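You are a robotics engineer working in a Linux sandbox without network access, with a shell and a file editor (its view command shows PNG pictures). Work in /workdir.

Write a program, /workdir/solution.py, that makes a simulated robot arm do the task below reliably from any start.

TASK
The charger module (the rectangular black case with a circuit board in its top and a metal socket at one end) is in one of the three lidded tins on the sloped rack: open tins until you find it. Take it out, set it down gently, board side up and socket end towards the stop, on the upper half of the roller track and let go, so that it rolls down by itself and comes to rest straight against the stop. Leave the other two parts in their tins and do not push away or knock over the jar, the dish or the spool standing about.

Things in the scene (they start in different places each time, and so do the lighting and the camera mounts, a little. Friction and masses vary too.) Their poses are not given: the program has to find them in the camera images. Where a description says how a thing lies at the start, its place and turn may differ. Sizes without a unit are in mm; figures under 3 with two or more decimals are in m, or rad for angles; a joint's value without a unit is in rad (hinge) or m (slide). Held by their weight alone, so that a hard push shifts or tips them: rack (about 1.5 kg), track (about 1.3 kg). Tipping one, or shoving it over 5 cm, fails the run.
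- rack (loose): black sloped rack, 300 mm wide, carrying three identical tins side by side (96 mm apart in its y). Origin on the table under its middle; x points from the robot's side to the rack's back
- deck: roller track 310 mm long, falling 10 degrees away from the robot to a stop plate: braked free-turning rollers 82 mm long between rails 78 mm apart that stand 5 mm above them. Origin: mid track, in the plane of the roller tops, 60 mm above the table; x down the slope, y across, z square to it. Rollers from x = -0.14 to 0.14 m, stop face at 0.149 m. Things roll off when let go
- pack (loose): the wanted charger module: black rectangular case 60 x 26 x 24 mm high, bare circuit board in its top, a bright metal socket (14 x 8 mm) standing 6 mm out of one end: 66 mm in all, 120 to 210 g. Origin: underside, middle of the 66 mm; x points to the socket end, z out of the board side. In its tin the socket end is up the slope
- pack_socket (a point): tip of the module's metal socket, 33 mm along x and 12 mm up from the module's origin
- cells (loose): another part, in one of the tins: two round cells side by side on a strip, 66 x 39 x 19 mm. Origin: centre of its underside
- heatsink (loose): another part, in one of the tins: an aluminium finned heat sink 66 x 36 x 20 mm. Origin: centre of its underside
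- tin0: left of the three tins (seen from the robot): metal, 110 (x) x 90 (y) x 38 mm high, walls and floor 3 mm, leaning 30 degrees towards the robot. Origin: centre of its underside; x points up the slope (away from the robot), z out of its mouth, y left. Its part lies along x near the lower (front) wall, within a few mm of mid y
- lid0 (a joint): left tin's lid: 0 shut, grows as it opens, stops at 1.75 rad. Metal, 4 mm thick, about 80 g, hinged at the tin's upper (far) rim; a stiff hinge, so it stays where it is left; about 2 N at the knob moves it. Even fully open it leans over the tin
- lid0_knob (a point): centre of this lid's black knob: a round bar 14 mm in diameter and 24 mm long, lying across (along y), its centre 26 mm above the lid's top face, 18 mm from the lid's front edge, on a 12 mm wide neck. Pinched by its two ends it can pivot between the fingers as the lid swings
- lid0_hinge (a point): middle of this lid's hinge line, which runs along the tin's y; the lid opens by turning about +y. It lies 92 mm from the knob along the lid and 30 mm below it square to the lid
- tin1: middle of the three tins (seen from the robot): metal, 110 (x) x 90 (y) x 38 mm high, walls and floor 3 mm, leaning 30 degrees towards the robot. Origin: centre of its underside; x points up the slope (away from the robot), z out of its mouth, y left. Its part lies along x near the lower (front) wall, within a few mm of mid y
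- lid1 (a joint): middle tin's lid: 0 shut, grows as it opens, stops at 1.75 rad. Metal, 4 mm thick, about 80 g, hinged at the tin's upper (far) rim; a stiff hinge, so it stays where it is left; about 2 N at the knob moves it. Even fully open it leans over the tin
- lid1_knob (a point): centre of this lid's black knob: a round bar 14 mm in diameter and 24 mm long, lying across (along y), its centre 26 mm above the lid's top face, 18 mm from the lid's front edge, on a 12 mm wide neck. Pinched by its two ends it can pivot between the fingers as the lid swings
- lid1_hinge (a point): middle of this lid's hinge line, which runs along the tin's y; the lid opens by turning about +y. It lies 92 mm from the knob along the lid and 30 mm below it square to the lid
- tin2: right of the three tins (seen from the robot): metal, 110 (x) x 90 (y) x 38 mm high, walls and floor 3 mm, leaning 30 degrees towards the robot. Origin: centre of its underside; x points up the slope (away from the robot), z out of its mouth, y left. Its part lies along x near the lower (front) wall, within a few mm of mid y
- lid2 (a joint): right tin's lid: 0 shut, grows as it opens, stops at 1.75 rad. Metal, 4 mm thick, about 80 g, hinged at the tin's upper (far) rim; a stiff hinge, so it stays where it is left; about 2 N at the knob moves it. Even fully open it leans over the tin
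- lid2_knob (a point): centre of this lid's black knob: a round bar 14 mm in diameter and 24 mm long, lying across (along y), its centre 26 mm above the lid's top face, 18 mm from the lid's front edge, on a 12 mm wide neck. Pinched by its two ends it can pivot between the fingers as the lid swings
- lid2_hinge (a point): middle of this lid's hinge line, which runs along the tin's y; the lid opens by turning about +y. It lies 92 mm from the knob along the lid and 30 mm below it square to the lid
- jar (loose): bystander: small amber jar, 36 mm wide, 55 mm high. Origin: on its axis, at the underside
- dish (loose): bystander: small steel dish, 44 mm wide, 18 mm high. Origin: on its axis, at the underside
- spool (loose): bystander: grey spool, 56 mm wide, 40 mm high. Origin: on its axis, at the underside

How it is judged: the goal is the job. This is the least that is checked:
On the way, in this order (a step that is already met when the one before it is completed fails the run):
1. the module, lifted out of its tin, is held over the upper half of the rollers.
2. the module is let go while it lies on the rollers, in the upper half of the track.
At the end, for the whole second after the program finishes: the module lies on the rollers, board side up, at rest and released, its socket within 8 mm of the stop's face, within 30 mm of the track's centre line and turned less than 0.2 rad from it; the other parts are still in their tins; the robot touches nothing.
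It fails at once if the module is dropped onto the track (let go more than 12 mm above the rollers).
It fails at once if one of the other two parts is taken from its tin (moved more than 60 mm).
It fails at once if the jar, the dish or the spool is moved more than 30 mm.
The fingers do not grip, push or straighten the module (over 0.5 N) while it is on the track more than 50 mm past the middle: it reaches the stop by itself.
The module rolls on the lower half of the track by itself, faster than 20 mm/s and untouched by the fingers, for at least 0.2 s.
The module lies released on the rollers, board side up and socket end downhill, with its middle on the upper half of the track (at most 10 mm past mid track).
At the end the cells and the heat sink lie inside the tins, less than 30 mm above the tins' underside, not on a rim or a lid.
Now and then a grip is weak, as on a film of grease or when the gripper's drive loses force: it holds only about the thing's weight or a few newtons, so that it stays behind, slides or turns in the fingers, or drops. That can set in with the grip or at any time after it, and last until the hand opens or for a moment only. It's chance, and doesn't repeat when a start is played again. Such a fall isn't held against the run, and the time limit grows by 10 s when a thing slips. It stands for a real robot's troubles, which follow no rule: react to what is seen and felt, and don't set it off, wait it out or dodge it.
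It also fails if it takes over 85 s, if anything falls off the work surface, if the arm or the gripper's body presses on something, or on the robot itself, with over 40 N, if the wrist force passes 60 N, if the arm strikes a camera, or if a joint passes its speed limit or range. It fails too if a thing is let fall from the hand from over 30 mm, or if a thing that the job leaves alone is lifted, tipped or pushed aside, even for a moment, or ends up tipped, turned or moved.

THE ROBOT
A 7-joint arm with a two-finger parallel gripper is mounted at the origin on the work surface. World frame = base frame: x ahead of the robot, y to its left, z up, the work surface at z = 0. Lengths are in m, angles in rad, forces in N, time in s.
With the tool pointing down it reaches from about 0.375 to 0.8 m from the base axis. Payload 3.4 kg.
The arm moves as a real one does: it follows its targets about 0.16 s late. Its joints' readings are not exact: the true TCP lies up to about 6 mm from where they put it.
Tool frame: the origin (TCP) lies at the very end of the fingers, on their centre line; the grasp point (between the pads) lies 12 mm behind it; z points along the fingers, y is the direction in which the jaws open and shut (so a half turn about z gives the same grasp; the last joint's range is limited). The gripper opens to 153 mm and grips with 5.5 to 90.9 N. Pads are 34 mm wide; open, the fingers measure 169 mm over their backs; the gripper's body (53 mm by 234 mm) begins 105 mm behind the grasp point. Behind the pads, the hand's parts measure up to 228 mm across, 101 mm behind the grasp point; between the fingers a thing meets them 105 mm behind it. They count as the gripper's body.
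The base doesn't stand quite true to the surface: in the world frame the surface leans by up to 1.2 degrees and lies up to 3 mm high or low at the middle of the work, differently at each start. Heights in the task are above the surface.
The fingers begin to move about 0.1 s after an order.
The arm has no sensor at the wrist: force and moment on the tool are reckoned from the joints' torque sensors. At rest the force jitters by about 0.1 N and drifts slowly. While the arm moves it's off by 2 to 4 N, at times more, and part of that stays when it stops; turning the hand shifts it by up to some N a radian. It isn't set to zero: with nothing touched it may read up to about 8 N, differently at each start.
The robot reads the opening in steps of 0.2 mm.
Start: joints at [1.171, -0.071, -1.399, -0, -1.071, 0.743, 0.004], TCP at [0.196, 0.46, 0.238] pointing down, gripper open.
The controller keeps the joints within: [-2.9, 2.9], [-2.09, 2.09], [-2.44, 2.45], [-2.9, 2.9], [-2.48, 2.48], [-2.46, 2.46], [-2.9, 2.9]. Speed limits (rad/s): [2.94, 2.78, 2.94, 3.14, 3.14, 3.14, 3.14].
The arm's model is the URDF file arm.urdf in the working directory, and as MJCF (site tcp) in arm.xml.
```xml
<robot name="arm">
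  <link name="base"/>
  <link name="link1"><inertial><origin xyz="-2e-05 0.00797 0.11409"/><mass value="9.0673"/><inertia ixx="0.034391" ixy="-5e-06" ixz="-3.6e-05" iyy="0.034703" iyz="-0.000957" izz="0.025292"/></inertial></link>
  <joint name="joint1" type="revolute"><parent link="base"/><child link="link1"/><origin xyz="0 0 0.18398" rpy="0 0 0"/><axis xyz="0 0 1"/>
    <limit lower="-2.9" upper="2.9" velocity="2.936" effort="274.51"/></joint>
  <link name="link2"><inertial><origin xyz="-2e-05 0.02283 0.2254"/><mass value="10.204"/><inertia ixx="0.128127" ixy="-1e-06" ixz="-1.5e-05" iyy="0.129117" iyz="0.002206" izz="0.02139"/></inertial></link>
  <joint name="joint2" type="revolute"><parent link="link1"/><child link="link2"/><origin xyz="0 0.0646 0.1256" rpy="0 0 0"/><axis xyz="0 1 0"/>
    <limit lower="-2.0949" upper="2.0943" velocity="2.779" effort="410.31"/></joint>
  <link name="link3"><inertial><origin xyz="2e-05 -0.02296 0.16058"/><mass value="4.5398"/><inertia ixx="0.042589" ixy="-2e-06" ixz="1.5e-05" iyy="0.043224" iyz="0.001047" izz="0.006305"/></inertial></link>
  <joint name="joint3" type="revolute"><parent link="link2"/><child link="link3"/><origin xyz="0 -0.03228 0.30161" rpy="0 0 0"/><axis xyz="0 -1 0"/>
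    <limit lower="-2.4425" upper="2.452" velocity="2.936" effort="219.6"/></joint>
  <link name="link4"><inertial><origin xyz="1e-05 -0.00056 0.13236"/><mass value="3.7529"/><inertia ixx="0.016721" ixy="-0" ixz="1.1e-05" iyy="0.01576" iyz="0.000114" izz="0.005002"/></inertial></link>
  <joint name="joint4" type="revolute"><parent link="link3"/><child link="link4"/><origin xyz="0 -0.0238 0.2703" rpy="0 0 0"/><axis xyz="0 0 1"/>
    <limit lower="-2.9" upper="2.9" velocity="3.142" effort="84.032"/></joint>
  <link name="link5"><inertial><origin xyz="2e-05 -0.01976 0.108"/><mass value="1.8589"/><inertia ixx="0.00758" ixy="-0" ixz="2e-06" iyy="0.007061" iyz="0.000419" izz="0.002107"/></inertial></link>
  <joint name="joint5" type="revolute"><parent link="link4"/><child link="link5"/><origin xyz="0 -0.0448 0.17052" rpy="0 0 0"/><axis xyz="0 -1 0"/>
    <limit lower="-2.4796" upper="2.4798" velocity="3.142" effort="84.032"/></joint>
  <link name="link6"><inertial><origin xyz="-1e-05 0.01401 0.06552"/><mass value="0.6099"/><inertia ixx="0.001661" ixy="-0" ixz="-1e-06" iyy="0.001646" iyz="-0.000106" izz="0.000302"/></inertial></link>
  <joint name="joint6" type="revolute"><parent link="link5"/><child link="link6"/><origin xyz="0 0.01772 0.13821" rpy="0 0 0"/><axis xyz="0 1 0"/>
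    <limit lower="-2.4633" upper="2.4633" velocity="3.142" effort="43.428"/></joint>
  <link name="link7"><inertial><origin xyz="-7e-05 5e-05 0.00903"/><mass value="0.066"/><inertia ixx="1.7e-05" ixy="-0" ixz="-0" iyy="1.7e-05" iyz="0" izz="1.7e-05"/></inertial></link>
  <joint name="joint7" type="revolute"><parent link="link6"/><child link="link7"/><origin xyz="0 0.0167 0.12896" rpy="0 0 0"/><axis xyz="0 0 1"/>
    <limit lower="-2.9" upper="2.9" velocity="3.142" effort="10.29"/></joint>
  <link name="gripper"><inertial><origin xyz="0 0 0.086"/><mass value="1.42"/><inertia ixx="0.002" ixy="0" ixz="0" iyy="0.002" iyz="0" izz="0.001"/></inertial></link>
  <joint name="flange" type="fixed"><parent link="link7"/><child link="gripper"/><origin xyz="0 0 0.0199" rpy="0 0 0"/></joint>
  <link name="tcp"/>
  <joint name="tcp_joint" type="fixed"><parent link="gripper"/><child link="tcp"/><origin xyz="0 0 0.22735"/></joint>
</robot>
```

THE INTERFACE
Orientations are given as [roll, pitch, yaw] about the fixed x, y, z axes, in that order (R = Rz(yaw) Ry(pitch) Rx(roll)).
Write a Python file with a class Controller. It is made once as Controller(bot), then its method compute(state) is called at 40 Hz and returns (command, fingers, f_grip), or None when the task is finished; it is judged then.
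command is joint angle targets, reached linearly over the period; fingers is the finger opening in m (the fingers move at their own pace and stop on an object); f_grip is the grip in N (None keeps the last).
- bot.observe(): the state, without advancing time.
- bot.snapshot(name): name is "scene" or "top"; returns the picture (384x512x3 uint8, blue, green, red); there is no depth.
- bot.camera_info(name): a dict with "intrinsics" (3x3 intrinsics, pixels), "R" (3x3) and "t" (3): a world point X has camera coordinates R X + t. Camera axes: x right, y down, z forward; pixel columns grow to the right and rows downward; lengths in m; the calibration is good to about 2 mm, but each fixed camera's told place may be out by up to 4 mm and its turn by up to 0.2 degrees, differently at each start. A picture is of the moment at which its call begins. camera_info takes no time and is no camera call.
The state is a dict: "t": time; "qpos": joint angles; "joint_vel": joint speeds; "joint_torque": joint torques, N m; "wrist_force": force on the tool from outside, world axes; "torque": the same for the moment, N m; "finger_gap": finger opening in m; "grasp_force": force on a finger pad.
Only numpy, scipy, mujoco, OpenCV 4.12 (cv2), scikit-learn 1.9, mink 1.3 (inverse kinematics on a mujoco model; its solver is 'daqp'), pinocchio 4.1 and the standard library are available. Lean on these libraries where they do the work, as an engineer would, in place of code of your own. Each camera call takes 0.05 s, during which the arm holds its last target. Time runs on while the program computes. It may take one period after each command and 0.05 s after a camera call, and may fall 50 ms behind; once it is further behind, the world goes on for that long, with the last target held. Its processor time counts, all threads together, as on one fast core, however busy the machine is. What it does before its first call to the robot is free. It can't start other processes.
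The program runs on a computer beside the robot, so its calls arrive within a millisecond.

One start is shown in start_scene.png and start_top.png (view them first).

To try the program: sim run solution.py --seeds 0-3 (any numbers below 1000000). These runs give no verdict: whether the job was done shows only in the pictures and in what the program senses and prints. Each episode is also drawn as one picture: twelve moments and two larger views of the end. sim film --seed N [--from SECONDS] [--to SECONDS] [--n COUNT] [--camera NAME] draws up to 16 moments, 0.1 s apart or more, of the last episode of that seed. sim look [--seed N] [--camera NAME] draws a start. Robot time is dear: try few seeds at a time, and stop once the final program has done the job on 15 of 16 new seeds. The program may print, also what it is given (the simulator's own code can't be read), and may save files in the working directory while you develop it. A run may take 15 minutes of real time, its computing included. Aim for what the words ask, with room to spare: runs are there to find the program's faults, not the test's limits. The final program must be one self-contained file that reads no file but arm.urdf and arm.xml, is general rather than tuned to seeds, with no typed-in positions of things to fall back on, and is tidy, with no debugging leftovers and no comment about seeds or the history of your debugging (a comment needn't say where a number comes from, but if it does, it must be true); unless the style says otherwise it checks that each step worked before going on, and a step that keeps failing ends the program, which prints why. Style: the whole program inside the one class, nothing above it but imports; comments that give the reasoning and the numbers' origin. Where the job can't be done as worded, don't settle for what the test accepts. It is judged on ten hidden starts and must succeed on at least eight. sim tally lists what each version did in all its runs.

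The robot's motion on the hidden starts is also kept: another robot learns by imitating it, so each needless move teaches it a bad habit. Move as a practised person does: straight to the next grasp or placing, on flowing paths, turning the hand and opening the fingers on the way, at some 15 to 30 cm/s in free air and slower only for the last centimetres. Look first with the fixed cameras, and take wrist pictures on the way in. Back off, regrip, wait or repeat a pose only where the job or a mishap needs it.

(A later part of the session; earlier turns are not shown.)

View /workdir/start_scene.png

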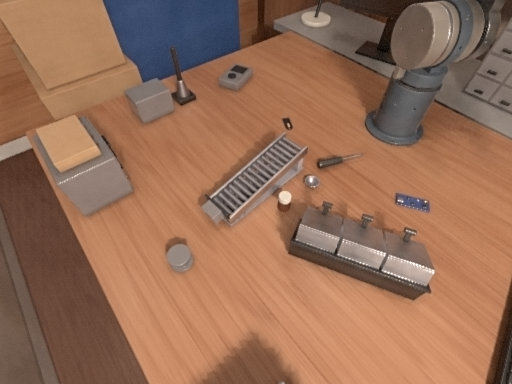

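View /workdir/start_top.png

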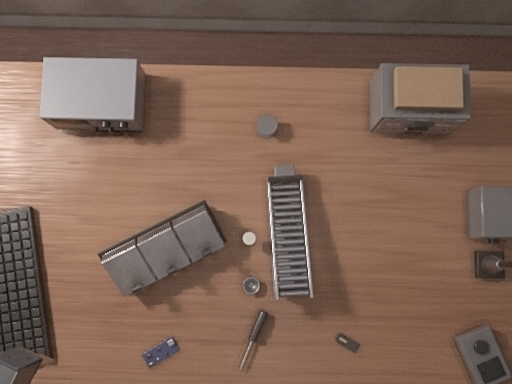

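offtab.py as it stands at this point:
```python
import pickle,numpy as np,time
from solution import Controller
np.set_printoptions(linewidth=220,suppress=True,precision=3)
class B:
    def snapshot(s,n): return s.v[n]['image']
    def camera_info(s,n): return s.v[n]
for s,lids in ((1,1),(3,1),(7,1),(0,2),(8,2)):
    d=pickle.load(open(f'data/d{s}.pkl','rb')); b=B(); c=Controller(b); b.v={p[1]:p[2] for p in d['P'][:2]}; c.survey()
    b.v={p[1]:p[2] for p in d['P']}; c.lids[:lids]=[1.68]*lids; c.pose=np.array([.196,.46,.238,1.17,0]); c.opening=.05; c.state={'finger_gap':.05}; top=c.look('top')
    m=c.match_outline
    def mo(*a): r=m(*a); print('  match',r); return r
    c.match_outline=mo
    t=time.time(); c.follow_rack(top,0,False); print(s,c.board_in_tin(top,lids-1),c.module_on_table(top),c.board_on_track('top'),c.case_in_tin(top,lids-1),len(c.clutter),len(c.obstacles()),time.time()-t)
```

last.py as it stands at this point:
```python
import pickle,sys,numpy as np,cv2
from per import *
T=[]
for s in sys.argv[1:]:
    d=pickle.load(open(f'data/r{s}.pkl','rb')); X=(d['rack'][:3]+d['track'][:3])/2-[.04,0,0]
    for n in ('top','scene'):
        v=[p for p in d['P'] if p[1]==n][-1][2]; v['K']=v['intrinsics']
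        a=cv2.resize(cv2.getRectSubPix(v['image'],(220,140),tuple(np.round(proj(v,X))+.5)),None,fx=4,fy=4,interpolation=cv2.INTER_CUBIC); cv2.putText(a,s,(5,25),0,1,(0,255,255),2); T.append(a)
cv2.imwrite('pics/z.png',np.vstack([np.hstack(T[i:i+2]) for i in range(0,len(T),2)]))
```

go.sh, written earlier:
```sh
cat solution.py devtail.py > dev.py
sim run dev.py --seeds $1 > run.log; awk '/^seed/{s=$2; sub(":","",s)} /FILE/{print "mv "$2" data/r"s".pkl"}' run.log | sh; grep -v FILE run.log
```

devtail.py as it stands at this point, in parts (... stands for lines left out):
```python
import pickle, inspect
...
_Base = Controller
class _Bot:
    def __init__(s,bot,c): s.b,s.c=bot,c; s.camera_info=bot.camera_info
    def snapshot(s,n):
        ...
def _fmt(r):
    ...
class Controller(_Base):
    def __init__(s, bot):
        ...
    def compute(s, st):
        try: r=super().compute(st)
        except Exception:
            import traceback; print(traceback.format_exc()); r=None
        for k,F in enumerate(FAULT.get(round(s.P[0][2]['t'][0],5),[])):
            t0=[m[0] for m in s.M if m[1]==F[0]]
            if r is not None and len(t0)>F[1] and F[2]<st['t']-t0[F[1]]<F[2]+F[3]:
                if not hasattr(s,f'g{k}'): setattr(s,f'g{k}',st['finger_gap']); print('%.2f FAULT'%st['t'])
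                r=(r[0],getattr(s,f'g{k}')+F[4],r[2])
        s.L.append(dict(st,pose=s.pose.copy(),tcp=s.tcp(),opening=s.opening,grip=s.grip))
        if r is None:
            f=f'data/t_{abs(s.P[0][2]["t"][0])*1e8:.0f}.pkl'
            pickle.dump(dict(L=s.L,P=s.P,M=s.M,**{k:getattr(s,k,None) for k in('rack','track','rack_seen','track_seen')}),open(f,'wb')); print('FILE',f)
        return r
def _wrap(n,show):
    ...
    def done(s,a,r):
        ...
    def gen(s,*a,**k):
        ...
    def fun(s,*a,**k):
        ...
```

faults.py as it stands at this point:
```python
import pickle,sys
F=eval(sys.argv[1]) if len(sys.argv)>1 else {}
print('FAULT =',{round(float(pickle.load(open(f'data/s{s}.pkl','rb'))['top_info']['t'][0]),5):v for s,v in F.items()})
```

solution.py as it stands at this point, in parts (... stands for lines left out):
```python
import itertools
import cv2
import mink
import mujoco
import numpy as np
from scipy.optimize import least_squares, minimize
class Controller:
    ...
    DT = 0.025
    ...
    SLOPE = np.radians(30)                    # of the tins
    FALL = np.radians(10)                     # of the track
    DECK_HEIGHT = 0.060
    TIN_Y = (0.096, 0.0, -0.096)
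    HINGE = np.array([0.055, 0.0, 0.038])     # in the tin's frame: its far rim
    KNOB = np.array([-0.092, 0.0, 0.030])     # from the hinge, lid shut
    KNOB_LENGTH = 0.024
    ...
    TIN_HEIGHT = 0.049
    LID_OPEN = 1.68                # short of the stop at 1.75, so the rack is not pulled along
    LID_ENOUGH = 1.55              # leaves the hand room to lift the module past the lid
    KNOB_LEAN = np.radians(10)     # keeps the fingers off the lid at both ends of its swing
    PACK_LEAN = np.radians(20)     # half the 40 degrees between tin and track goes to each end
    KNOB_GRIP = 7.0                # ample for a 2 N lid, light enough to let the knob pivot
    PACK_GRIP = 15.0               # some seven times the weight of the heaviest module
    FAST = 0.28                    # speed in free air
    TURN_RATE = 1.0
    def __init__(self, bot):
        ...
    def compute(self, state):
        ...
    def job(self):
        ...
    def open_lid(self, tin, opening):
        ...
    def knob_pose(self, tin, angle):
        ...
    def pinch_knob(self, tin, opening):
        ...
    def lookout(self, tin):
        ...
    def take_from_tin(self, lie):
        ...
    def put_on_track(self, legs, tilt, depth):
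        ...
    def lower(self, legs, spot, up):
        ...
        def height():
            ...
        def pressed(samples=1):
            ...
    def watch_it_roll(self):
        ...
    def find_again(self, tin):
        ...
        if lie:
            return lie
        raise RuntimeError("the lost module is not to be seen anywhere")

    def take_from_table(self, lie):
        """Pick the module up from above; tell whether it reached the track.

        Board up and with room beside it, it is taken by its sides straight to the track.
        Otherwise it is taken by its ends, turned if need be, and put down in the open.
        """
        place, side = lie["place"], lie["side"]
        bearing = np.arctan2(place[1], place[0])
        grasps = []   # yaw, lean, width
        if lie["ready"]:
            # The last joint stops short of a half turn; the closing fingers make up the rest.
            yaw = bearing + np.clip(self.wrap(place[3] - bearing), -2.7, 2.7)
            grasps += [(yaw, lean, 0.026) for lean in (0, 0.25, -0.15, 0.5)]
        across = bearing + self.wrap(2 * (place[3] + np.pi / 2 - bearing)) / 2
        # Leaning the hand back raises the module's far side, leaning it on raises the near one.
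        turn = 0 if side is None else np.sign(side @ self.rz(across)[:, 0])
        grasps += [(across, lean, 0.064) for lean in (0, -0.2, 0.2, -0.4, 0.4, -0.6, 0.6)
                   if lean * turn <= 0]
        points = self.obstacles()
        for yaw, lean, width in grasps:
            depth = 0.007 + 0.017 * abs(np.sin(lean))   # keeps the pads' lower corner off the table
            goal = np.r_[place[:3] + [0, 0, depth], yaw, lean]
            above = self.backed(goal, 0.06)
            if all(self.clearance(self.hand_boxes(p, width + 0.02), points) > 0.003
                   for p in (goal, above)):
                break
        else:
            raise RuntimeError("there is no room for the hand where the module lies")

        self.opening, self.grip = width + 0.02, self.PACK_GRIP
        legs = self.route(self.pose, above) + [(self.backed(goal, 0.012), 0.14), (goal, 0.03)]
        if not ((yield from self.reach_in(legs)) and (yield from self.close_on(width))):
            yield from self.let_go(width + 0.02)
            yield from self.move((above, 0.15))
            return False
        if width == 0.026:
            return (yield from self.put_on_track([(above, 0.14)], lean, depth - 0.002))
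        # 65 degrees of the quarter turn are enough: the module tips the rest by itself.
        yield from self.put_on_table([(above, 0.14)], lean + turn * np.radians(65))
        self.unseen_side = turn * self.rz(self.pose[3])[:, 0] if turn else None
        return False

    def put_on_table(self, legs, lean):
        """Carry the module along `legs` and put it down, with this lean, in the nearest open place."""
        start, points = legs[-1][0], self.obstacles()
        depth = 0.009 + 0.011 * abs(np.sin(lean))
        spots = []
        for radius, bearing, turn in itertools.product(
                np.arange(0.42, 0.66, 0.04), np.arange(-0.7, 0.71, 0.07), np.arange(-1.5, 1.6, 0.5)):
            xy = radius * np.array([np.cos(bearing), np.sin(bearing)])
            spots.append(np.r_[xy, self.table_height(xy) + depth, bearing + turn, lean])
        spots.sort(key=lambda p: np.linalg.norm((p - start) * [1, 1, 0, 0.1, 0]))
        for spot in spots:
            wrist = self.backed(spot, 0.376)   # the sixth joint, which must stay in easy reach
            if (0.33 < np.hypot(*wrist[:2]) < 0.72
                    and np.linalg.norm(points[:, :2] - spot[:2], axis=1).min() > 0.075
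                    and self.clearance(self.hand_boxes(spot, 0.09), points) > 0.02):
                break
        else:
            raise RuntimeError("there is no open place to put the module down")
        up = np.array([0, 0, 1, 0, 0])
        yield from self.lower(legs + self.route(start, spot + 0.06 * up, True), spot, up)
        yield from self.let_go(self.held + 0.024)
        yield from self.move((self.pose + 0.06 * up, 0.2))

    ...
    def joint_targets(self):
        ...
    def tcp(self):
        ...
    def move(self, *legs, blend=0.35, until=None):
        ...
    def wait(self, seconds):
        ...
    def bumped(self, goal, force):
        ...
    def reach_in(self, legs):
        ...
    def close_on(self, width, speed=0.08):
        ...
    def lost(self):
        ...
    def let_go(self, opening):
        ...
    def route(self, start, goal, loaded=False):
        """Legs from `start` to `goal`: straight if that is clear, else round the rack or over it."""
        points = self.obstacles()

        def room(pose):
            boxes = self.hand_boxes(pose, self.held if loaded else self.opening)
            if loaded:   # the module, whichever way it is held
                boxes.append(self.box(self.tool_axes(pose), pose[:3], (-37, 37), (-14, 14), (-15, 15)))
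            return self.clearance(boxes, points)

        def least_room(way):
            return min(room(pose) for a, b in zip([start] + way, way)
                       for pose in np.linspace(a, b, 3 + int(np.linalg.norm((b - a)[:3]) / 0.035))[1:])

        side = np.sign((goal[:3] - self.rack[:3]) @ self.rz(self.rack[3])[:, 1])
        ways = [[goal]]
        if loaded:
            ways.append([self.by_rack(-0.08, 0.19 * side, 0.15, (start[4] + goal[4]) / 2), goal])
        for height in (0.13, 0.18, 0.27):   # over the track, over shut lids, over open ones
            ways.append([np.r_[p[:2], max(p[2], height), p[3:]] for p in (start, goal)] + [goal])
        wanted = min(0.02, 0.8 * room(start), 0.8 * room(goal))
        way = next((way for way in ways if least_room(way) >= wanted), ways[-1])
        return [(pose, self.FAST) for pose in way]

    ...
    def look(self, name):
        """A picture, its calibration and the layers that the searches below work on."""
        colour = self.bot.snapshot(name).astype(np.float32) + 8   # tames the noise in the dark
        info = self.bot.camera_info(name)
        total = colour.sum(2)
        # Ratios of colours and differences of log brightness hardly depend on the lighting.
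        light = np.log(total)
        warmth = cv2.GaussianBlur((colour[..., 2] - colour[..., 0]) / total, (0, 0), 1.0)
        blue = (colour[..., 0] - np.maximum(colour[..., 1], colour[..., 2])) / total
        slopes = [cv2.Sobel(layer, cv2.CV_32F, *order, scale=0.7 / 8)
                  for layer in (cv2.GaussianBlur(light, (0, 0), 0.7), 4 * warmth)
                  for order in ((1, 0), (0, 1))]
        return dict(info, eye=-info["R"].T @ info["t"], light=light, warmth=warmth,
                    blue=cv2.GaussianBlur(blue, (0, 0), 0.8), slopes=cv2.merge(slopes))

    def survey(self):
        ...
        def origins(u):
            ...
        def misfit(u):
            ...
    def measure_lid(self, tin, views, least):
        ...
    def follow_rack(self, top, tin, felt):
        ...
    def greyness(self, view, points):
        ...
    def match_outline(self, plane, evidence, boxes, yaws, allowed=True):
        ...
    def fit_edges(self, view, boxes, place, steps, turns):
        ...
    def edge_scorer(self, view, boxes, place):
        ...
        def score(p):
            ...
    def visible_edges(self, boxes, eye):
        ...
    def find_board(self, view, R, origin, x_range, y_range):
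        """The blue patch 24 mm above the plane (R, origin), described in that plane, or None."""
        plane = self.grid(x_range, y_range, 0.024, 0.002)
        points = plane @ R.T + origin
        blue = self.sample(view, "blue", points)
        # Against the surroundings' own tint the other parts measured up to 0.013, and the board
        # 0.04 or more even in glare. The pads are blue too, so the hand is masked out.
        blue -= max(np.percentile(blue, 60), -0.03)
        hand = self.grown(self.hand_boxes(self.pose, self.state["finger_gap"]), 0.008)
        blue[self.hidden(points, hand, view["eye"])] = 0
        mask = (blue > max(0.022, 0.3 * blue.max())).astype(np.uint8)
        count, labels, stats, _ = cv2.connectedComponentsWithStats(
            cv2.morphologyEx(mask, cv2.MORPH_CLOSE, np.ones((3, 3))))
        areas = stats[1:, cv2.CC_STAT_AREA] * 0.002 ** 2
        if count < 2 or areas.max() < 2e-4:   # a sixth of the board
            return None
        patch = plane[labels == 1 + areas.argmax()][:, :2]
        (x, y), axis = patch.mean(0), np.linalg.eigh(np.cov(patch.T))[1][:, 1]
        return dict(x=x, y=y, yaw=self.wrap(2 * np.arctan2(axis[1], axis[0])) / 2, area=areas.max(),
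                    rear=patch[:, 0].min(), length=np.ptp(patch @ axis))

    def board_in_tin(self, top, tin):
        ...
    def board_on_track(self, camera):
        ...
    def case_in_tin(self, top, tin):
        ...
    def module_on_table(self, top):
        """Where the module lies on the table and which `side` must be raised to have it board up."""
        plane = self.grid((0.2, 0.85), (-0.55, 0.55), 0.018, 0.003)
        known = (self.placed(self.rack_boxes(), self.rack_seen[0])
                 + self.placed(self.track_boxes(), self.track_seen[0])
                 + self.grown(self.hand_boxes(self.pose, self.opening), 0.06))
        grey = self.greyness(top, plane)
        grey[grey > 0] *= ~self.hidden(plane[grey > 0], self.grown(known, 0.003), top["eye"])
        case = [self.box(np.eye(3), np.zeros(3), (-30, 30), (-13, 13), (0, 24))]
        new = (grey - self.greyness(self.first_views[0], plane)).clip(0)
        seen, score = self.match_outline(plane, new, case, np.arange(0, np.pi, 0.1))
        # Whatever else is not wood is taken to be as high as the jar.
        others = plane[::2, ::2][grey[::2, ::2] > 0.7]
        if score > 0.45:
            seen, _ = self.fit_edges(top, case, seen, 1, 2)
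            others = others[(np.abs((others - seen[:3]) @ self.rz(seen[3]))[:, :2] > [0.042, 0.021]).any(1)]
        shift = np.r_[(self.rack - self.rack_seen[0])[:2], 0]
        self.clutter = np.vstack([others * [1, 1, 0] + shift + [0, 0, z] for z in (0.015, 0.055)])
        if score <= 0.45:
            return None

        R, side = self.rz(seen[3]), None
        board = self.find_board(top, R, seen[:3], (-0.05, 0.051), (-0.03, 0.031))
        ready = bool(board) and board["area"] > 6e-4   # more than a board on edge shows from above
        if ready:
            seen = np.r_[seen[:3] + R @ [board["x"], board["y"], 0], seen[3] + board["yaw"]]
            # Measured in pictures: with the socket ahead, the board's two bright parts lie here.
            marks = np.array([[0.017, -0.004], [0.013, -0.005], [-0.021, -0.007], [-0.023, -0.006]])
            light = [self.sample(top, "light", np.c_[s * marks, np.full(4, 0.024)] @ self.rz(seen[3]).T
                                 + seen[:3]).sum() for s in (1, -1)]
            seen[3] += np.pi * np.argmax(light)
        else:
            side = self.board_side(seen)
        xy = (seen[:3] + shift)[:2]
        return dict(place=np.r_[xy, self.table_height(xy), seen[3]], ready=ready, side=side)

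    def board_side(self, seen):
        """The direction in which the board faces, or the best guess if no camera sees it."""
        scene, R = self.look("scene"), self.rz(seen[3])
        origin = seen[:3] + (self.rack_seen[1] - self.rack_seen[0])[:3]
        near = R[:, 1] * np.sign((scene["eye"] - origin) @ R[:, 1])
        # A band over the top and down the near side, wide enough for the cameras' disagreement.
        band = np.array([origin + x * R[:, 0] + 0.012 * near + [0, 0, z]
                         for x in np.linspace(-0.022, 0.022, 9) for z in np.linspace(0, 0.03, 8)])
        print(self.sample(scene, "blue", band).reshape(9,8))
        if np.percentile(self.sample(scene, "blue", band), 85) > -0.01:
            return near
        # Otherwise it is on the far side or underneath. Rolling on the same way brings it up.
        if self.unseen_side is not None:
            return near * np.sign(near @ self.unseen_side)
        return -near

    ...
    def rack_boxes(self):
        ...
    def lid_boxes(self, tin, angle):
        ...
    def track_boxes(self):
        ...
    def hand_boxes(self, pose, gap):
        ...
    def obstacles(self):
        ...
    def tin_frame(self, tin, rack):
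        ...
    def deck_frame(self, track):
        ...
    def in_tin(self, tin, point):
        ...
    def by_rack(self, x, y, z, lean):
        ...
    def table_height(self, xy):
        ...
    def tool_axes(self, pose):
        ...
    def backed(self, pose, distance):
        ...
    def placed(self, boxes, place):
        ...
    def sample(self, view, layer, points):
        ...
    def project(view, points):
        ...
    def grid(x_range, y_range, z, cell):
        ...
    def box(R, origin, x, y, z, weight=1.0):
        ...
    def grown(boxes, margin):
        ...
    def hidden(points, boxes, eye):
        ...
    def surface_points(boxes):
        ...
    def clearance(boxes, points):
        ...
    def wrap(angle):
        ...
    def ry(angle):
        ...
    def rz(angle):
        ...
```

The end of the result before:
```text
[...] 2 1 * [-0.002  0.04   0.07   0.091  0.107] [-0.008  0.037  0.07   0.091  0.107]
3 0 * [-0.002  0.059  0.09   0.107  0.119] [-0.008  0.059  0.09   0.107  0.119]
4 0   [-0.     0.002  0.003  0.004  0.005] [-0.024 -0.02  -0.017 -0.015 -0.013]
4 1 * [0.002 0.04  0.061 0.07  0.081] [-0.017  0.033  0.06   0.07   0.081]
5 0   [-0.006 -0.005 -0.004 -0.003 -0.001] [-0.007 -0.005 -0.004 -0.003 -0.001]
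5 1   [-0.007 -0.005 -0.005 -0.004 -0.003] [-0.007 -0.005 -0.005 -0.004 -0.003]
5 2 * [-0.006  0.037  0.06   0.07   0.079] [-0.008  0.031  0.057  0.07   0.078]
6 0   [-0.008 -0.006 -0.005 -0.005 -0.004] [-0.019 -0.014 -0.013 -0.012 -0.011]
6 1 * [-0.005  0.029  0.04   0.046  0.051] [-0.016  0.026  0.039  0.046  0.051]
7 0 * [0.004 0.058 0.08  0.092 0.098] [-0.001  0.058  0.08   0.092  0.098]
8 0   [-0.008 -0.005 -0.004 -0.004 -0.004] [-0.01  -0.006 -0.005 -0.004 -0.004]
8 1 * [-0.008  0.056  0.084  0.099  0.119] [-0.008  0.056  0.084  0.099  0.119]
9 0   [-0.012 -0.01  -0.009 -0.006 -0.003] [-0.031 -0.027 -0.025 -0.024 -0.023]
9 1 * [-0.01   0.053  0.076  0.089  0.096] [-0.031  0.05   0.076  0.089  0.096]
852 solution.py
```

```bash
cd /workdir; python - <<'E'
s=open('solution.py').read()
s=s.replace("blue = (colour[..., 0] - np.maximum(colour[..., 1], colour[..., 2])) / total","blue = (colour[..., 0] - colour[..., 1]) / total")
s=s.replace("""measured up to 0.013, and the board
        # 0.04 or more even in glare.""","""measured up to 0.01, and the board
        # 0.035 or more even in glare.""").replace("np.percentile(blue, 60), -0.03)","np.percentile(blue, 60), -0.01)")
a=s.index('        origin = seen[:3] + (self.rack_seen[1]'); b=s.index('        # Otherwise it is on the far side')
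s=s[:a]+'''        near = R[:, 1] * np.sign((scene["eye"] - seen[:3]) @ R[:, 1])
        if self.find_board(scene, R, seen[:3] - [0, 0, 0.012], (-0.04, 0.041), (-0.04, 0.041)):
            return near
'''+s[b:]
s=s.replace("if score > 0.45","if score > 0.4").replace("score <= 0.45","score <= 0.4")
open('solution.py','w').write(s)
E
python offtab.py; sh go.sh 3,7,0 "{3:[('put_on_track',0,.6,.15,.004)],7:[('put_on_track',0,1.8,.15,.004)],0:[('put_on_track',0,.8,.15,.004)]}"
```

```text
  match (array([0.47 , 0.014, 0.   , 0.1  ]), np.float32(0.69326454))
1 None {'place': array([ 0.468,  0.011, -0.001,  0.207]), 'ready': False, 'side': array([ 0.205, -0.979, -0.   ])} None None 980 3064 0.18016767501831055
  match (array([0.848, 0.365, 0.   , 1.6  ]), np.float32(0.01871649))
3 None None None {'tin': 0, 'x': -0.021, 'y': np.float64(3.469446951953614e-17), 'yaw': 0.0, 'ready': False} 744 2828 0.18377923965454102
  match (array([0.473, 0.224, 0.   , 0.3  ]), np.float32(0.8202422))
7 None {'place': array([0.47 , 0.225, 0.001, 0.259]), 'ready': np.True_, 'side': None} None None 1060 3144 0.18150973320007324
  match (array([0.341, 0.191, 0.   , 2.2  ]), np.float32(0.7051711))
0 None {'place': array([0.336, 0.186, 0.003, 2.042]), 'ready': False, 'side': array([ 0.891,  0.454, -0.   ])} None None 1536 3732 0.18123102188110352
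  match (array([ 0.536, -0.115,  0.   ,  0.6  ]), np.float32(0.8586432))
8 None {'place': array([ 0.538, -0.115, -0.001,  0.667]), 'ready': np.True_, 'side': None} None None 1024 3220 0.1749258041381836
seed 3: ran (8.8 s, 0.23 s of it while the program computed)
  peaks (forces smoothed over 0.04 s; joint_speed as a share of its limit): {'wrist_N': 10.32, 'joint_speed': 0.46}
  printed:
    7.45 measure_lid 1.64
    Traceback (most recent call last):
    numpy._core._exceptions._UFuncOutputCastingError: Cannot cast ufunc 'multiply' output from dtype('float64') to dtype('bool') with casting rule 'same_kind'
    
    During handling of the above exception, another exception occurred:
    
    Traceback (most recent call last):
      File "/workdir/dev.py", line 863, in compute
        try: r=super().compute(st)
               ~~~~~~~~~~~~~~~^^^^
      File "/workdir/dev.py", line 67, in compute
        next(self.script)
        ~~~~^^^^^^^^^^^^^
      File "/workdir/dev.py", line 88, in job
        lie = self.board_in_tin(top, tin)
      File "/workdir/dev.py", line 884, in fun
        s.M.append((s.state['t'],n)); r=f(s,*a,**k); done(s,a,r); return r
                                                     ~~~~^^^^^^^
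      File "/workdir/dev.py", line 879, in done
        x=show(s,a,r) if show else None
          ~~~~^^^^^^^
      File "/workdir/dev.py", line 887, in <lambda>
        for n in ('board_in_tin','module_on_table','case_in_tin'): _wrap(n,lambda s,a,r:_fmt(r) if r else None)
                                                                                        ~~~~^^^
      File "/workdir/dev.py", line 857, in _fmt
        if isinstance(r,dict): return '' if 'slopes' in r else ' '.join(f'{k}={np.round(v,3) if v is not None else v}' for k,v in r.items())
                                                               ~~~~~~~~^^^^^^^^^^^^^^^^^^^^^^^^^^^^^^^^^^^^^^^^^^^^^^^^^^^^^^^^^^^^^^^^^^^^^
      File "/workdir/dev.py", line 857, in <genexpr>
        if isinstance(r,dict): return '' if 'slopes' in r else ' '.join(f'{k}={np.round(v,3) if v is not None else v}' for k,v in r.items())
                                                                               ~~~~~~~~^^^^^
    numpy._core._exceptions._UFuncOutputCastingError: Cannot cast ufunc 'multiply' output from dtype('float64') to dtype('bool') with casting rule 'same_kind'
    
seed 7: ran (9.02 s, 0.23 s of it while the program computed)
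  peaks (forces smoothed over 0.04 s; joint_speed as a share of its limit): {'wrist_N': 8.77, 'joint_speed': 0.45}
  printed:
    7.67 measure_lid 1.72
    Traceback (most recent call last):
    numpy._core._exceptions._UFuncOutputCastingError: Cannot cast ufunc 'multiply' output from dtype('float64') to dtype('bool') with casting rule 'same_kind'
    
    During handling of the above exception, another exception occurred:
    
    Traceback (most recent call last):
      File "/workdir/dev.py", line 863, in compute
        try: r=super().compute(st)
               ~~~~~~~~~~~~~~~^^^^
      File "/workdir/dev.py", line 67, in compute
        next(self.script)
        ~~~~^^^^^^^^^^^^^
      File "/workdir/dev.py", line 88, in job
        lie = self.board_in_tin(top, tin)
      File "/workdir/dev.py", line 884, in fun
        s.M.append((s.state['t'],n)); r=f(s,*a,**k); done(s,a,r); return r
                                                     ~~~~^^^^^^^
      File "/workdir/dev.py", line 879, in done
        x=show(s,a,r) if show else None
          ~~~~^^^^^^^
      File "/workdir/dev.py", line 887, in <lambda>
        for n in ('board_in_tin','module_on_table','case_in_tin'): _wrap(n,lambda s,a,r:_fmt(r) if r else None)
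                                                                                        ~~~~^^^
      File "/workdir/dev.py", line 857, in _fmt
        if isinstance(r,dict): return '' if 'slopes' in r else ' '.join(f'{k}={np.round(v,3) if v is not None else v}' for k,v in r.items())
                                                               ~~~~~~~~^^^^^^^^^^^^^^^^^^^^^^^^^^^^^^^^^^^^^^^^^^^^^^^^^^^^^^^^^^^^^^^^^^^^^
      File "/workdir/dev.py", line 857, in <genexpr>
        if isinstance(r,dict): return '' if 'slopes' in r else ' '.join(f'{k}={np.round(v,3) if v is not None else v}' for k,v in r.items())
                                                                               ~~~~~~~~^^^^^
    numpy._core._exceptions._UFuncOutputCastingError: Cannot cast ufunc 'multiply' output from dtype('float64') to dtype('bool') with casting rule 'same_kind'
    
seed 0: ran (12.89 s, 0.24 s of it while the program computed)
  peaks (forces smoothed over 0.04 s; joint_speed as a share of its limit): {'wrist_N': 9.27, 'joint_speed': 0.42}
  printed:
    6.74 measure_lid 1.64
    11.54 measure_lid 1.64
    Traceback (most recent call last):
    numpy._core._exceptions._UFuncOutputCastingError: Cannot cast ufunc 'multiply' output from dtype('float64') to dtype('bool') with casting rule 'same_kind'
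    
    During handling of the above exception, another exception occurred:
    
    Traceback (most recent call last):
      File "/workdir/dev.py", line 863, in compute
        try: r=super().compute(st)
               ~~~~~~~~~~~~~~~^^^^
      File "/workdir/dev.py", line 67, in compute
        next(self.script)
        ~~~~^^^^^^^^^^^^^
      File "/workdir/dev.py", line 88, in job
        lie = self.board_in_tin(top, tin)
      File "/workdir/dev.py", line 884, in fun
        s.M.append((s.state['t'],n)); r=f(s,*a,**k); done(s,a,r); return r
                                                     ~~~~^^^^^^^
      File "/workdir/dev.py", line 879, in done
        x=show(s,a,r) if show else None
          ~~~~^^^^^^^
      File "/workdir/dev.py", line 887, in <lambda>
        for n in ('board_in_tin','module_on_table','case_in_tin'): _wrap(n,lambda s,a,r:_fmt(r) if r else None)
                                                                                        ~~~~^^^
      File "/workdir/dev.py", line 857, in _fmt
        if isinstance(r,dict): return '' if 'slopes' in r else ' '.join(f'{k}={np.round(v,3) if v is not None else v}' for k,v in r.items())
                                                               ~~~~~~~~^^^^^^^^^^^^^^^^^^^^^^^^^^^^^^^^^^^^^^^^^^^^^^^^^^^^^^^^^^^^^^^^^^^^^
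      File "/workdir/dev.py", line 857, in <genexpr>
        if isinstance(r,dict): return '' if 'slopes' in r else ' '.join(f'{k}={np.round(v,3) if v is not None else v}' for k,v in r.items())
                                                                               ~~~~~~~~^^^^^
    numpy._core._exceptions._UFuncOutputCastingError: Cannot cast ufunc 'multiply' output from dtype('float64') to dtype('bool') with casting rule 'same_kind'
    
seed 0 drawn, picture: /workdir/pics/film_46_0.png
seed 3 drawn, picture: /workdir/pics/film_46_3.png
seed 7 drawn, picture: /workdir/pics/film_46_7.png
3 run
```

```bash
cd /workdir; sed -i 's/np.round(v,3) if/np.round(v*1.0,4) if/; s/traceback.format_exc()/traceback.format_exc()[-900:]/' devtail.py; sh go.sh 3,7,0 "{3:[('put_on_track',0,.6,.15,.004)],7:[('put_on_track',0,1.8,.15,.004)],0:[('put_on_track',0,.8,.15,.004)]}"
```

```text
seed 3: ran (15.32 s, 0.38 s of it while the program computed)
  peaks (forces smoothed over 0.04 s; joint_speed as a share of its limit): {'wrist_N': 10.3, 'joint_speed': 0.46}
  printed:
    7.44 measure_lid 1.64
    7.44 board_in_tin tin=0.0 x=-0.023 y=-0.0003 yaw=0.0 ready=1.0
    9.27 close_on (True, 0.0259)
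    9.27 route [[0.52, 0.08, 0.15], [0.65, 0.12, 0.14]]
    9.89 FAULT
    10.32 lower height 47.5 grip 15
    The module slipped from the fingers.
    13.77 module_on_table place=[ 0.468 -0.013 -0.001 -0.128] ready=0.0 side=[-0.127 -0.992 -0.   ]
    Giving up at 13.8 s: there is no room for the hand where the module lies.
seed 7: ran (18.49 s, 0.42 s of it while the program computed)
  peaks (forces smoothed over 0.04 s; joint_speed as a share of its limit): {'wrist_N': 8.79, 'joint_speed': 0.45}
  printed:
    7.65 measure_lid 1.72
    7.65 board_in_tin tin=0.0 x=-0.023 y=-0.0014 yaw=0.0 ready=1.0
    9.50 close_on (True, 0.0259)
    11.30 FAULT
    11.78 lower height 60.7 grip 15
    The module slipped from the fingers.
    13.68 module_on_table place=[ 0.479  0.194  0.    -0.047] ready=0.0 side=[-0.047 -0.999 -0.   ]
    13.68 route [[0.2, 0.46, 0.24], [0.48, 0.19, 0.13], [0.48, 0.19, 0.07]]
    17.13 close_on (True, 0.0662)
    Giving up at 17.1 s: there is no open place to put the module down.
seed 0: ran (28.74 s, 0.42 s of it while the program computed)
  peaks (forces smoothed over 0.04 s; joint_speed as a share of its limit): {'wrist_N': 9.5, 'joint_speed': 0.49}
  printed:
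    6.74 measure_lid 1.64
    11.54 measure_lid 1.64
    11.54 board_in_tin tin=1.0 x=-0.023 y=0.0035 yaw=0.0 ready=1.0
    13.34 close_on (True, 0.0259)
    13.34 route [[0.41, -0.07, 0.15], [0.51, -0.16, 0.14]]
    14.14 FAULT
    14.59 lower height 60.1 grip 15
    The module slipped from the fingers.
    16.84 module_on_table place=[0.373 0.137 0.003 2.846] ready=1.0 side=None
    20.27 close_on (True, 0.0259)
    20.27 route [[0.37, 0.14, 0.18], [0.5, -0.16, 0.18], [0.5, -0.16, 0.14]]
    25.69 lower height -1.9 grip 15
    27.14 find_board x=0.1143 y=0.0002 yaw=0.0358 area=0.0013 rear=0.086 length=0.0582
    27.39 find_board x=0.114 y=0.0001 yaw=0.0279 area=0.0013 rear=0.086 length=0.0563
    The module rests against the stop after 27.4 s.
seed 0 drawn, picture: /workdir/pics/film_49_0.png
seed 3 drawn, picture: /workdir/pics/film_49_3.png
seed 7 drawn, picture: /workdir/pics/film_49_7.png
3 run
```

```bash
cd /workdir; python last.py 3 7; for s in 3 7; do cp data/r$s.pkl data/e$s.pkl; done
```

View /workdir/pics/z.png

View /workdir/pics/film_49_0.png

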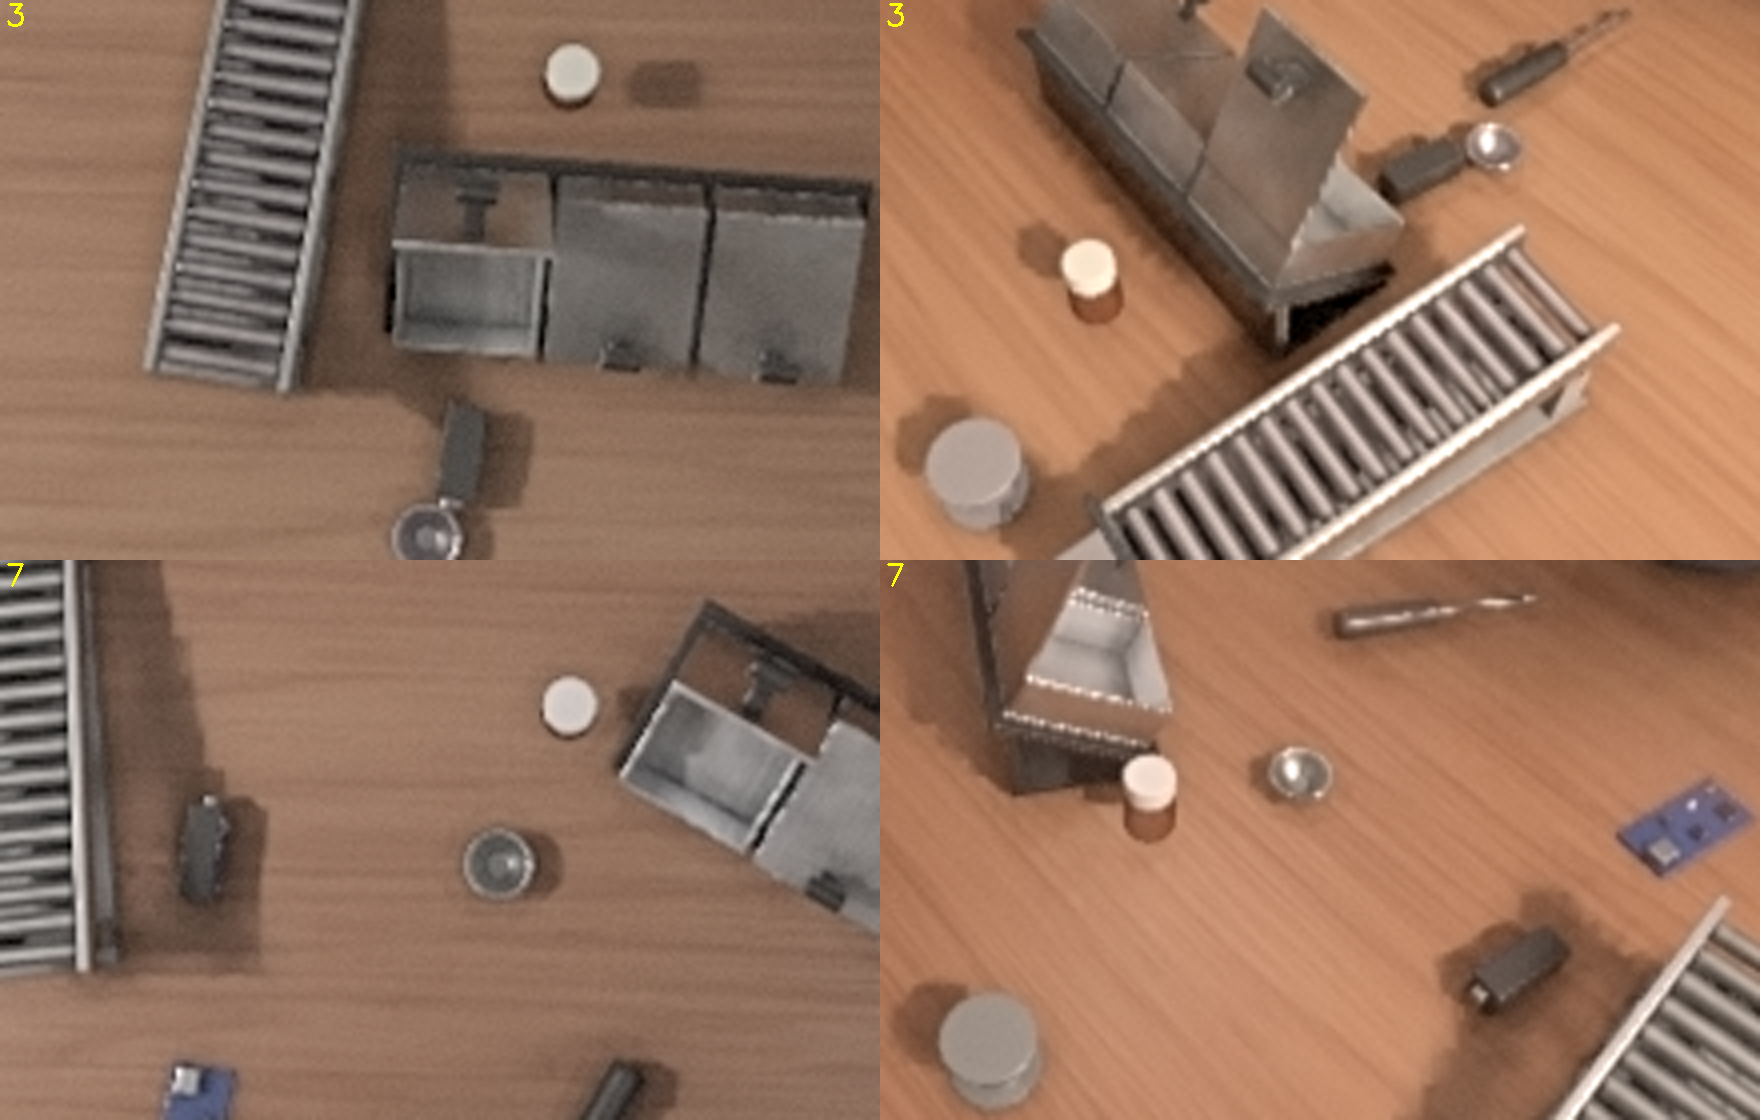

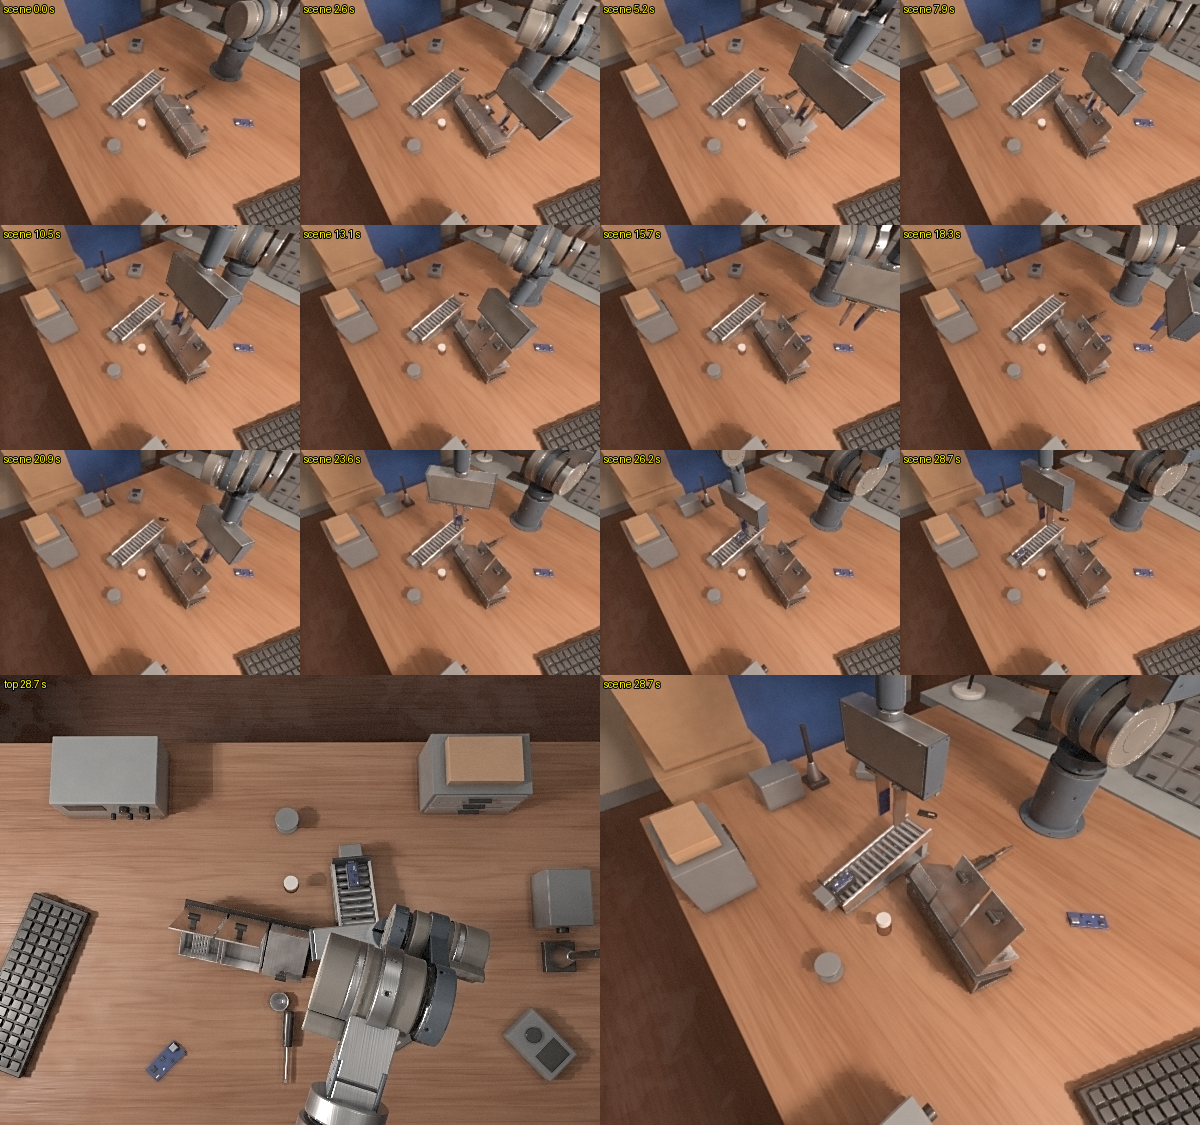

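```bash
cd /workdir; python - <<'E'
s=open('solution.py').read()
a=s.index('        Board up and with room beside it'); b=s.index('        points = self.obstacles()\n        for yaw, lean')
s=s[:a]+'''        Board up and with room beside it, it is taken by its sides straight to the track.
        Otherwise it is put down in the open first, held by its ends and turned if they are free.
        """
        place, side, ready = lie["place"], lie["side"], lie["ready"]
        bearing = np.arctan2(place[1], place[0])
        along, across = bearing + self.wrap(2 * (place[3] - bearing + np.array([0, np.pi / 2]))) / 2
        if ready:   # the last joint stops short of a half turn; the closing fingers do the rest
            along = bearing + np.clip(self.wrap(place[3] - bearing), -2.7, 2.7)
        # Leaning the hand back raises the module's far side, leaning it on raises the near one.
        turn = 0 if side is None else np.sign(side @ self.rz(across)[:, 0])
        by_sides = [(along, lean, 0.026) for lean in (0, 0.25, -0.15, 0.5)]
        by_ends = [(across, lean, 0.064) for lean in (0, -0.2, 0.2, -0.4, 0.4) if lean * turn <= 0]
'''+s[b:]
s=s.replace("for yaw, lean, width in grasps:","for yaw, lean, width in by_ends + by_sides if turn else by_sides + by_ends:")
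a=s.index('        if width == 0.026:'); b=s.index('        # 65 degrees')
s=s[:a]+'''        if width == 0.026:
            if ready:
                return (yield from self.put_on_track([(above, 0.14)], lean, depth - 0.002))
            turn = 0
'''+s[b:]
s=s.replace("np.arange(0.42, 0.66, 0.04), np.arange(-0.7, 0.71, 0.07), np.arange(-1.5, 1.6, 0.5)","np.arange(0.39, 0.7, 0.03), np.arange(-0.8, 0.81, 0.05), np.arange(-1.8, 1.9, 0.3)")
s=s.replace('''        spots = []
        for radius, bearing, turn in itertools.product(
                np.arange(0.39, 0.7, 0.03), np.arange(-0.8, 0.81, 0.05), np.arange(-1.8, 1.9, 0.3)):
            xy = radius * np.array([np.cos(bearing), np.sin(bearing)])
            spots.append(np.r_[xy, self.table_height(xy) + depth, bearing + turn, lean])
''','''        spots = []
        for radius, bearing in itertools.product(np.arange(0.39, 0.7, 0.03), np.arange(-0.8, 0.81, 0.05)):
            xy = radius * np.array([np.cos(bearing), np.sin(bearing)])
            if np.linalg.norm(points[:, :2] - xy, axis=1).min() > 0.065:   # room for the next grasp
                spots += [np.r_[xy, self.table_height(xy) + depth, bearing + turn, lean]
                          for turn in np.arange(-1.8, 1.9, 0.3)]
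''')
s=s.replace('''            if (0.33 < np.hypot(*wrist[:2]) < 0.72
                    and np.linalg.norm(points[:, :2] - spot[:2], axis=1).min() > 0.075
                    and self.clearance(self.hand_boxes(spot, 0.09), points) > 0.02):''','''            if (0.33 < np.hypot(*wrist[:2]) < 0.74
                    and self.clearance(self.hand_boxes(spot, 0.09), points) > 0.015):''')
a=s.index('        side = np.sign((goal[:3] - self.rack[:3])'); b=s.index('        for height in (0.13')
s=s[:a]+'''        ways = [[goal]]
        if loaded:   # bows, ever wider, towards the robot and a little upwards
            bow = np.r_[-self.rz(self.rack[3])[:2, 0], 0.4, 0, 0]
            ways += [[start + share * (goal - start) + width * bow, goal]
                     for width in (0.015, 0.03, 0.05, 0.08, 0.12) for share in (0.35, 0.6)]
'''+s[b:]
s=s.replace('''            return min(room(pose) for a, b in zip([start] + way, way)
                       for pose in np.linspace(a, b, 3 + int(np.linalg.norm((b - a)[:3]) / 0.035))[1:])
''','''            return all(room(pose) >= wanted for a, b in zip([start] + way, way)
                       for pose in np.linspace(a, b, 3 + int(np.linalg.norm((b - a)[:3]) / 0.03))[1:])
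''').replace("def least_room(way)","def is_clear(way)").replace("next((way for way in ways if least_room(way) >= wanted), ways[-1])\n        return [(pose, self.FAST) for pose in way]","XX").replace("way = XX","return [(pose, self.FAST) for pose in next(filter(is_clear, ways), ways[-1])]")
open('solution.py','w').write(s)
E
cat > offroute.py <<'E'
import pickle,numpy as np,time
from solution import Controller
np.set_printoptions(linewidth=220,suppress=True,precision=0)
class B:
    def snapshot(s,n): return s.d[n][0]
    def camera_info(s,n): return s.d[n+'_info']
for s in range(24):
    b=B(); b.d=pickle.load(open(f'data/s{s}.pkl','rb')); c=Controller(b); c.survey(); c.held=.026; c.opening=.05; o=[]
    for tin in range(3):
        c.lids[tin]=1.68
        def lower(legs,spot,up):
            R,org=c.deck_frame(c.track); P=np.array([l[0][:3] for l in legs])
            o.append('n%d extra %3.0f top %3.0f x%4.0f clr%3.0f |'%(len(legs)-2,1e3*(np.linalg.norm(np.diff(P,axis=0),axis=1).sum()-np.linalg.norm(P[-1]-P[0])),P[:,2].max()*1e3,1e3*((spot[:3]-org)@R)[0],1e3*c.clearance(c.hand_boxes(spot,.042)[:2],c.obstacles()))); yield
        c.lower=lower; t=time.time(); next(c.put_on_track([(c.by_rack(-.075,c.TIN_Y[tin],.145,c.PACK_LEAN),.2)],c.PACK_LEAN-c.SLOPE,.009)); t=time.time()-t
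        c.opening=.05; r=c.route(c.lookout(tin),np.r_[c.in_tin(tin,[-.023,0,.072]),c.rack[3],c.PACK_LEAN])
        o.append('%.0fms r%d L%.0f'%(t*1e3,len(r),1e3*((c.lookout(tin)[:3]-c.rack[:3])@c.rz(c.rack[3]))[0]))
    print(s,*o)
E
python offroute.py
```

```text
0 n1 extra   5 top 158 x -70 clr 70 | 24ms r1 L-95 n1 extra   2 top 152 x -70 clr 70 | 13ms r1 L-95 n1 extra  60 top 176 x -25 clr 29 | 16ms r1 L-95
1 n1 extra  30 top 176 x -70 clr114 | 16ms r1 L-95 n1 extra  62 top 192 x -70 clr114 | 23ms r1 L-95 n2 extra 253 top 270 x -70 clr114 | 25ms r1 L-95
2 n1 extra   3 top 157 x -70 clr114 | 20ms r1 L-95 n1 extra  11 top 165 x -70 clr114 | 16ms r1 L-95 n1 extra  12 top 165 x -70 clr114 | 16ms r1 L-95
3 n1 extra  19 top 159 x -25 clr 18 | 14ms r1 L-110 n1 extra  90 top 187 x -25 clr 18 | 27ms r1 L-110 n2 extra 261 top 270 x -25 clr 18 | 34ms r1 L-110
4 n0 extra   0 top 147 x -70 clr114 | 13ms r1 L-110 n0 extra   0 top 147 x -70 clr114 | 12ms r1 L-110 n0 extra   0 top 147 x -70 clr114 | 12ms r1 L-110
5 n0 extra   0 top 145 x -70 clr114 | 10ms r1 L-110 n0 extra   0 top 145 x -70 clr114 | 11ms r1 L-110 n0 extra   0 top 145 x -70 clr114 | 13ms r1 L-110
6 n1 extra   2 top 150 x -70 clr 69 | 14ms r1 L-110 n0 extra   0 top 145 x -70 clr 69 | 9ms r1 L-110 n1 extra  19 top 159 x -25 clr 22 | 16ms r1 L-110
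7 n0 extra   0 top 145 x -70 clr114 | 10ms r1 L-110 n0 extra   0 top 145 x -70 clr114 | 11ms r1 L-110 n0 extra   0 top 145 x -70 clr114 | 13ms r1 L-110
8 n0 extra   0 top 145 x -70 clr114 | 11ms r1 L-110 n0 extra   0 top 145 x -70 clr114 | 11ms r1 L-110 n0 extra   0 top 145 x -70 clr114 | 10ms r1 L-110
9 n0 extra   0 top 145 x -70 clr 99 | 9ms r1 L-110 n0 extra   0 top 145 x -70 clr 99 | 10ms r1 L-110 n0 extra   0 top 145 x -70 clr 99 | 11ms r1 L-110
10 n0 extra  -0 top 147 x -70 clr114 | 12ms r1 L-95 n0 extra   0 top 147 x -70 clr114 | 12ms r1 L-95 n0 extra   0 top 147 x -70 clr114 | 11ms r1 L-95
11 n0 extra   0 top 144 x -70 clr 85 | 10ms r1 L-110 n0 extra   0 top 144 x -70 clr 85 | 11ms r1 L-110 n0 extra   0 top 144 x -25 clr 28 | 9ms r1 L-110
12 n0 extra   0 top 144 x -70 clr 96 | 10ms r1 L-110 n0 extra   0 top 144 x -70 clr 96 | 11ms r1 L-110 n0 extra   0 top 144 x -70 clr 96 | 12ms r1 L-110
13 n0 extra   0 top 145 x -70 clr114 | 10ms r1 L-95 n1 extra   1 top 151 x -70 clr114 | 13ms r1 L-95 n1 extra   4 top 157 x -70 clr114 | 20ms r1 L-95
14 n1 extra   6 top 156 x -70 clr114 | 13ms r1 L-95 n1 extra  35 top 176 x -70 clr114 | 20ms r1 L-95 n1 extra  65 top 192 x -70 clr114 | 30ms r1 L-95
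15 n1 extra   3 top 156 x -70 clr114 | 16ms r1 L-95 n1 extra  10 top 164 x -70 clr114 | 16ms r1 L-95 n1 extra  29 top 176 x -70 clr114 | 18ms r1 L-95
16 n0 extra   0 top 144 x -70 clr 50 | 9ms r1 L-95 n0 extra   0 top 144 x -70 clr 50 | 10ms r1 L-95 n1 extra   1 top 149 x -70 clr 50 | 14ms r1 L-95
17 n0 extra   0 top 146 x -70 clr114 | 11ms r1 L-110 n0 extra   0 top 146 x -70 clr114 | 10ms r1 L-110 n0 extra   0 top 146 x -70 clr114 | 10ms r1 L-110
18 n0 extra   0 top 144 x -70 clr104 | 9ms r1 L-110 n1 extra   2 top 150 x -70 clr104 | 12ms r1 L-110 n1 extra   5 top 156 x -70 clr104 | 19ms r1 L-110
19 n1 extra   7 top 156 x -70 clr107 | 12ms r1 L-95 n1 extra  43 top 176 x -70 clr107 | 21ms r1 L-95 n1 extra  30 top 177 x -70 clr107 | 30ms r1 L-95
20 n0 extra   0 top 146 x -70 clr114 | 11ms r1 L-110 n0 extra   0 top 146 x -70 clr114 | 12ms r1 L-110 n0 extra   0 top 146 x -70 clr114 | 13ms r1 L-110
21 n0 extra  -0 top 148 x -70 clr114 | 13ms r1 L-110 n0 extra   0 top 148 x -70 clr114 | 12ms r1 L-110 n0 extra   0 top 148 x -70 clr114 | 11ms r1 L-110
22 n0 extra   0 top 144 x -70 clr104 | 10ms r1 L-110 n1 extra   1 top 150 x -70 clr104 | 14ms r1 L-110 n1 extra   5 top 156 x -70 clr104 | 21ms r1 L-110
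23 n0 extra   0 top 145 x -70 clr114 | 13ms r1 L-110 n0 extra   0 top 145 x -70 clr114 | 12ms r1 L-110 n0 extra   0 top 145 x -70 clr114 | 11ms r1 L-110
```

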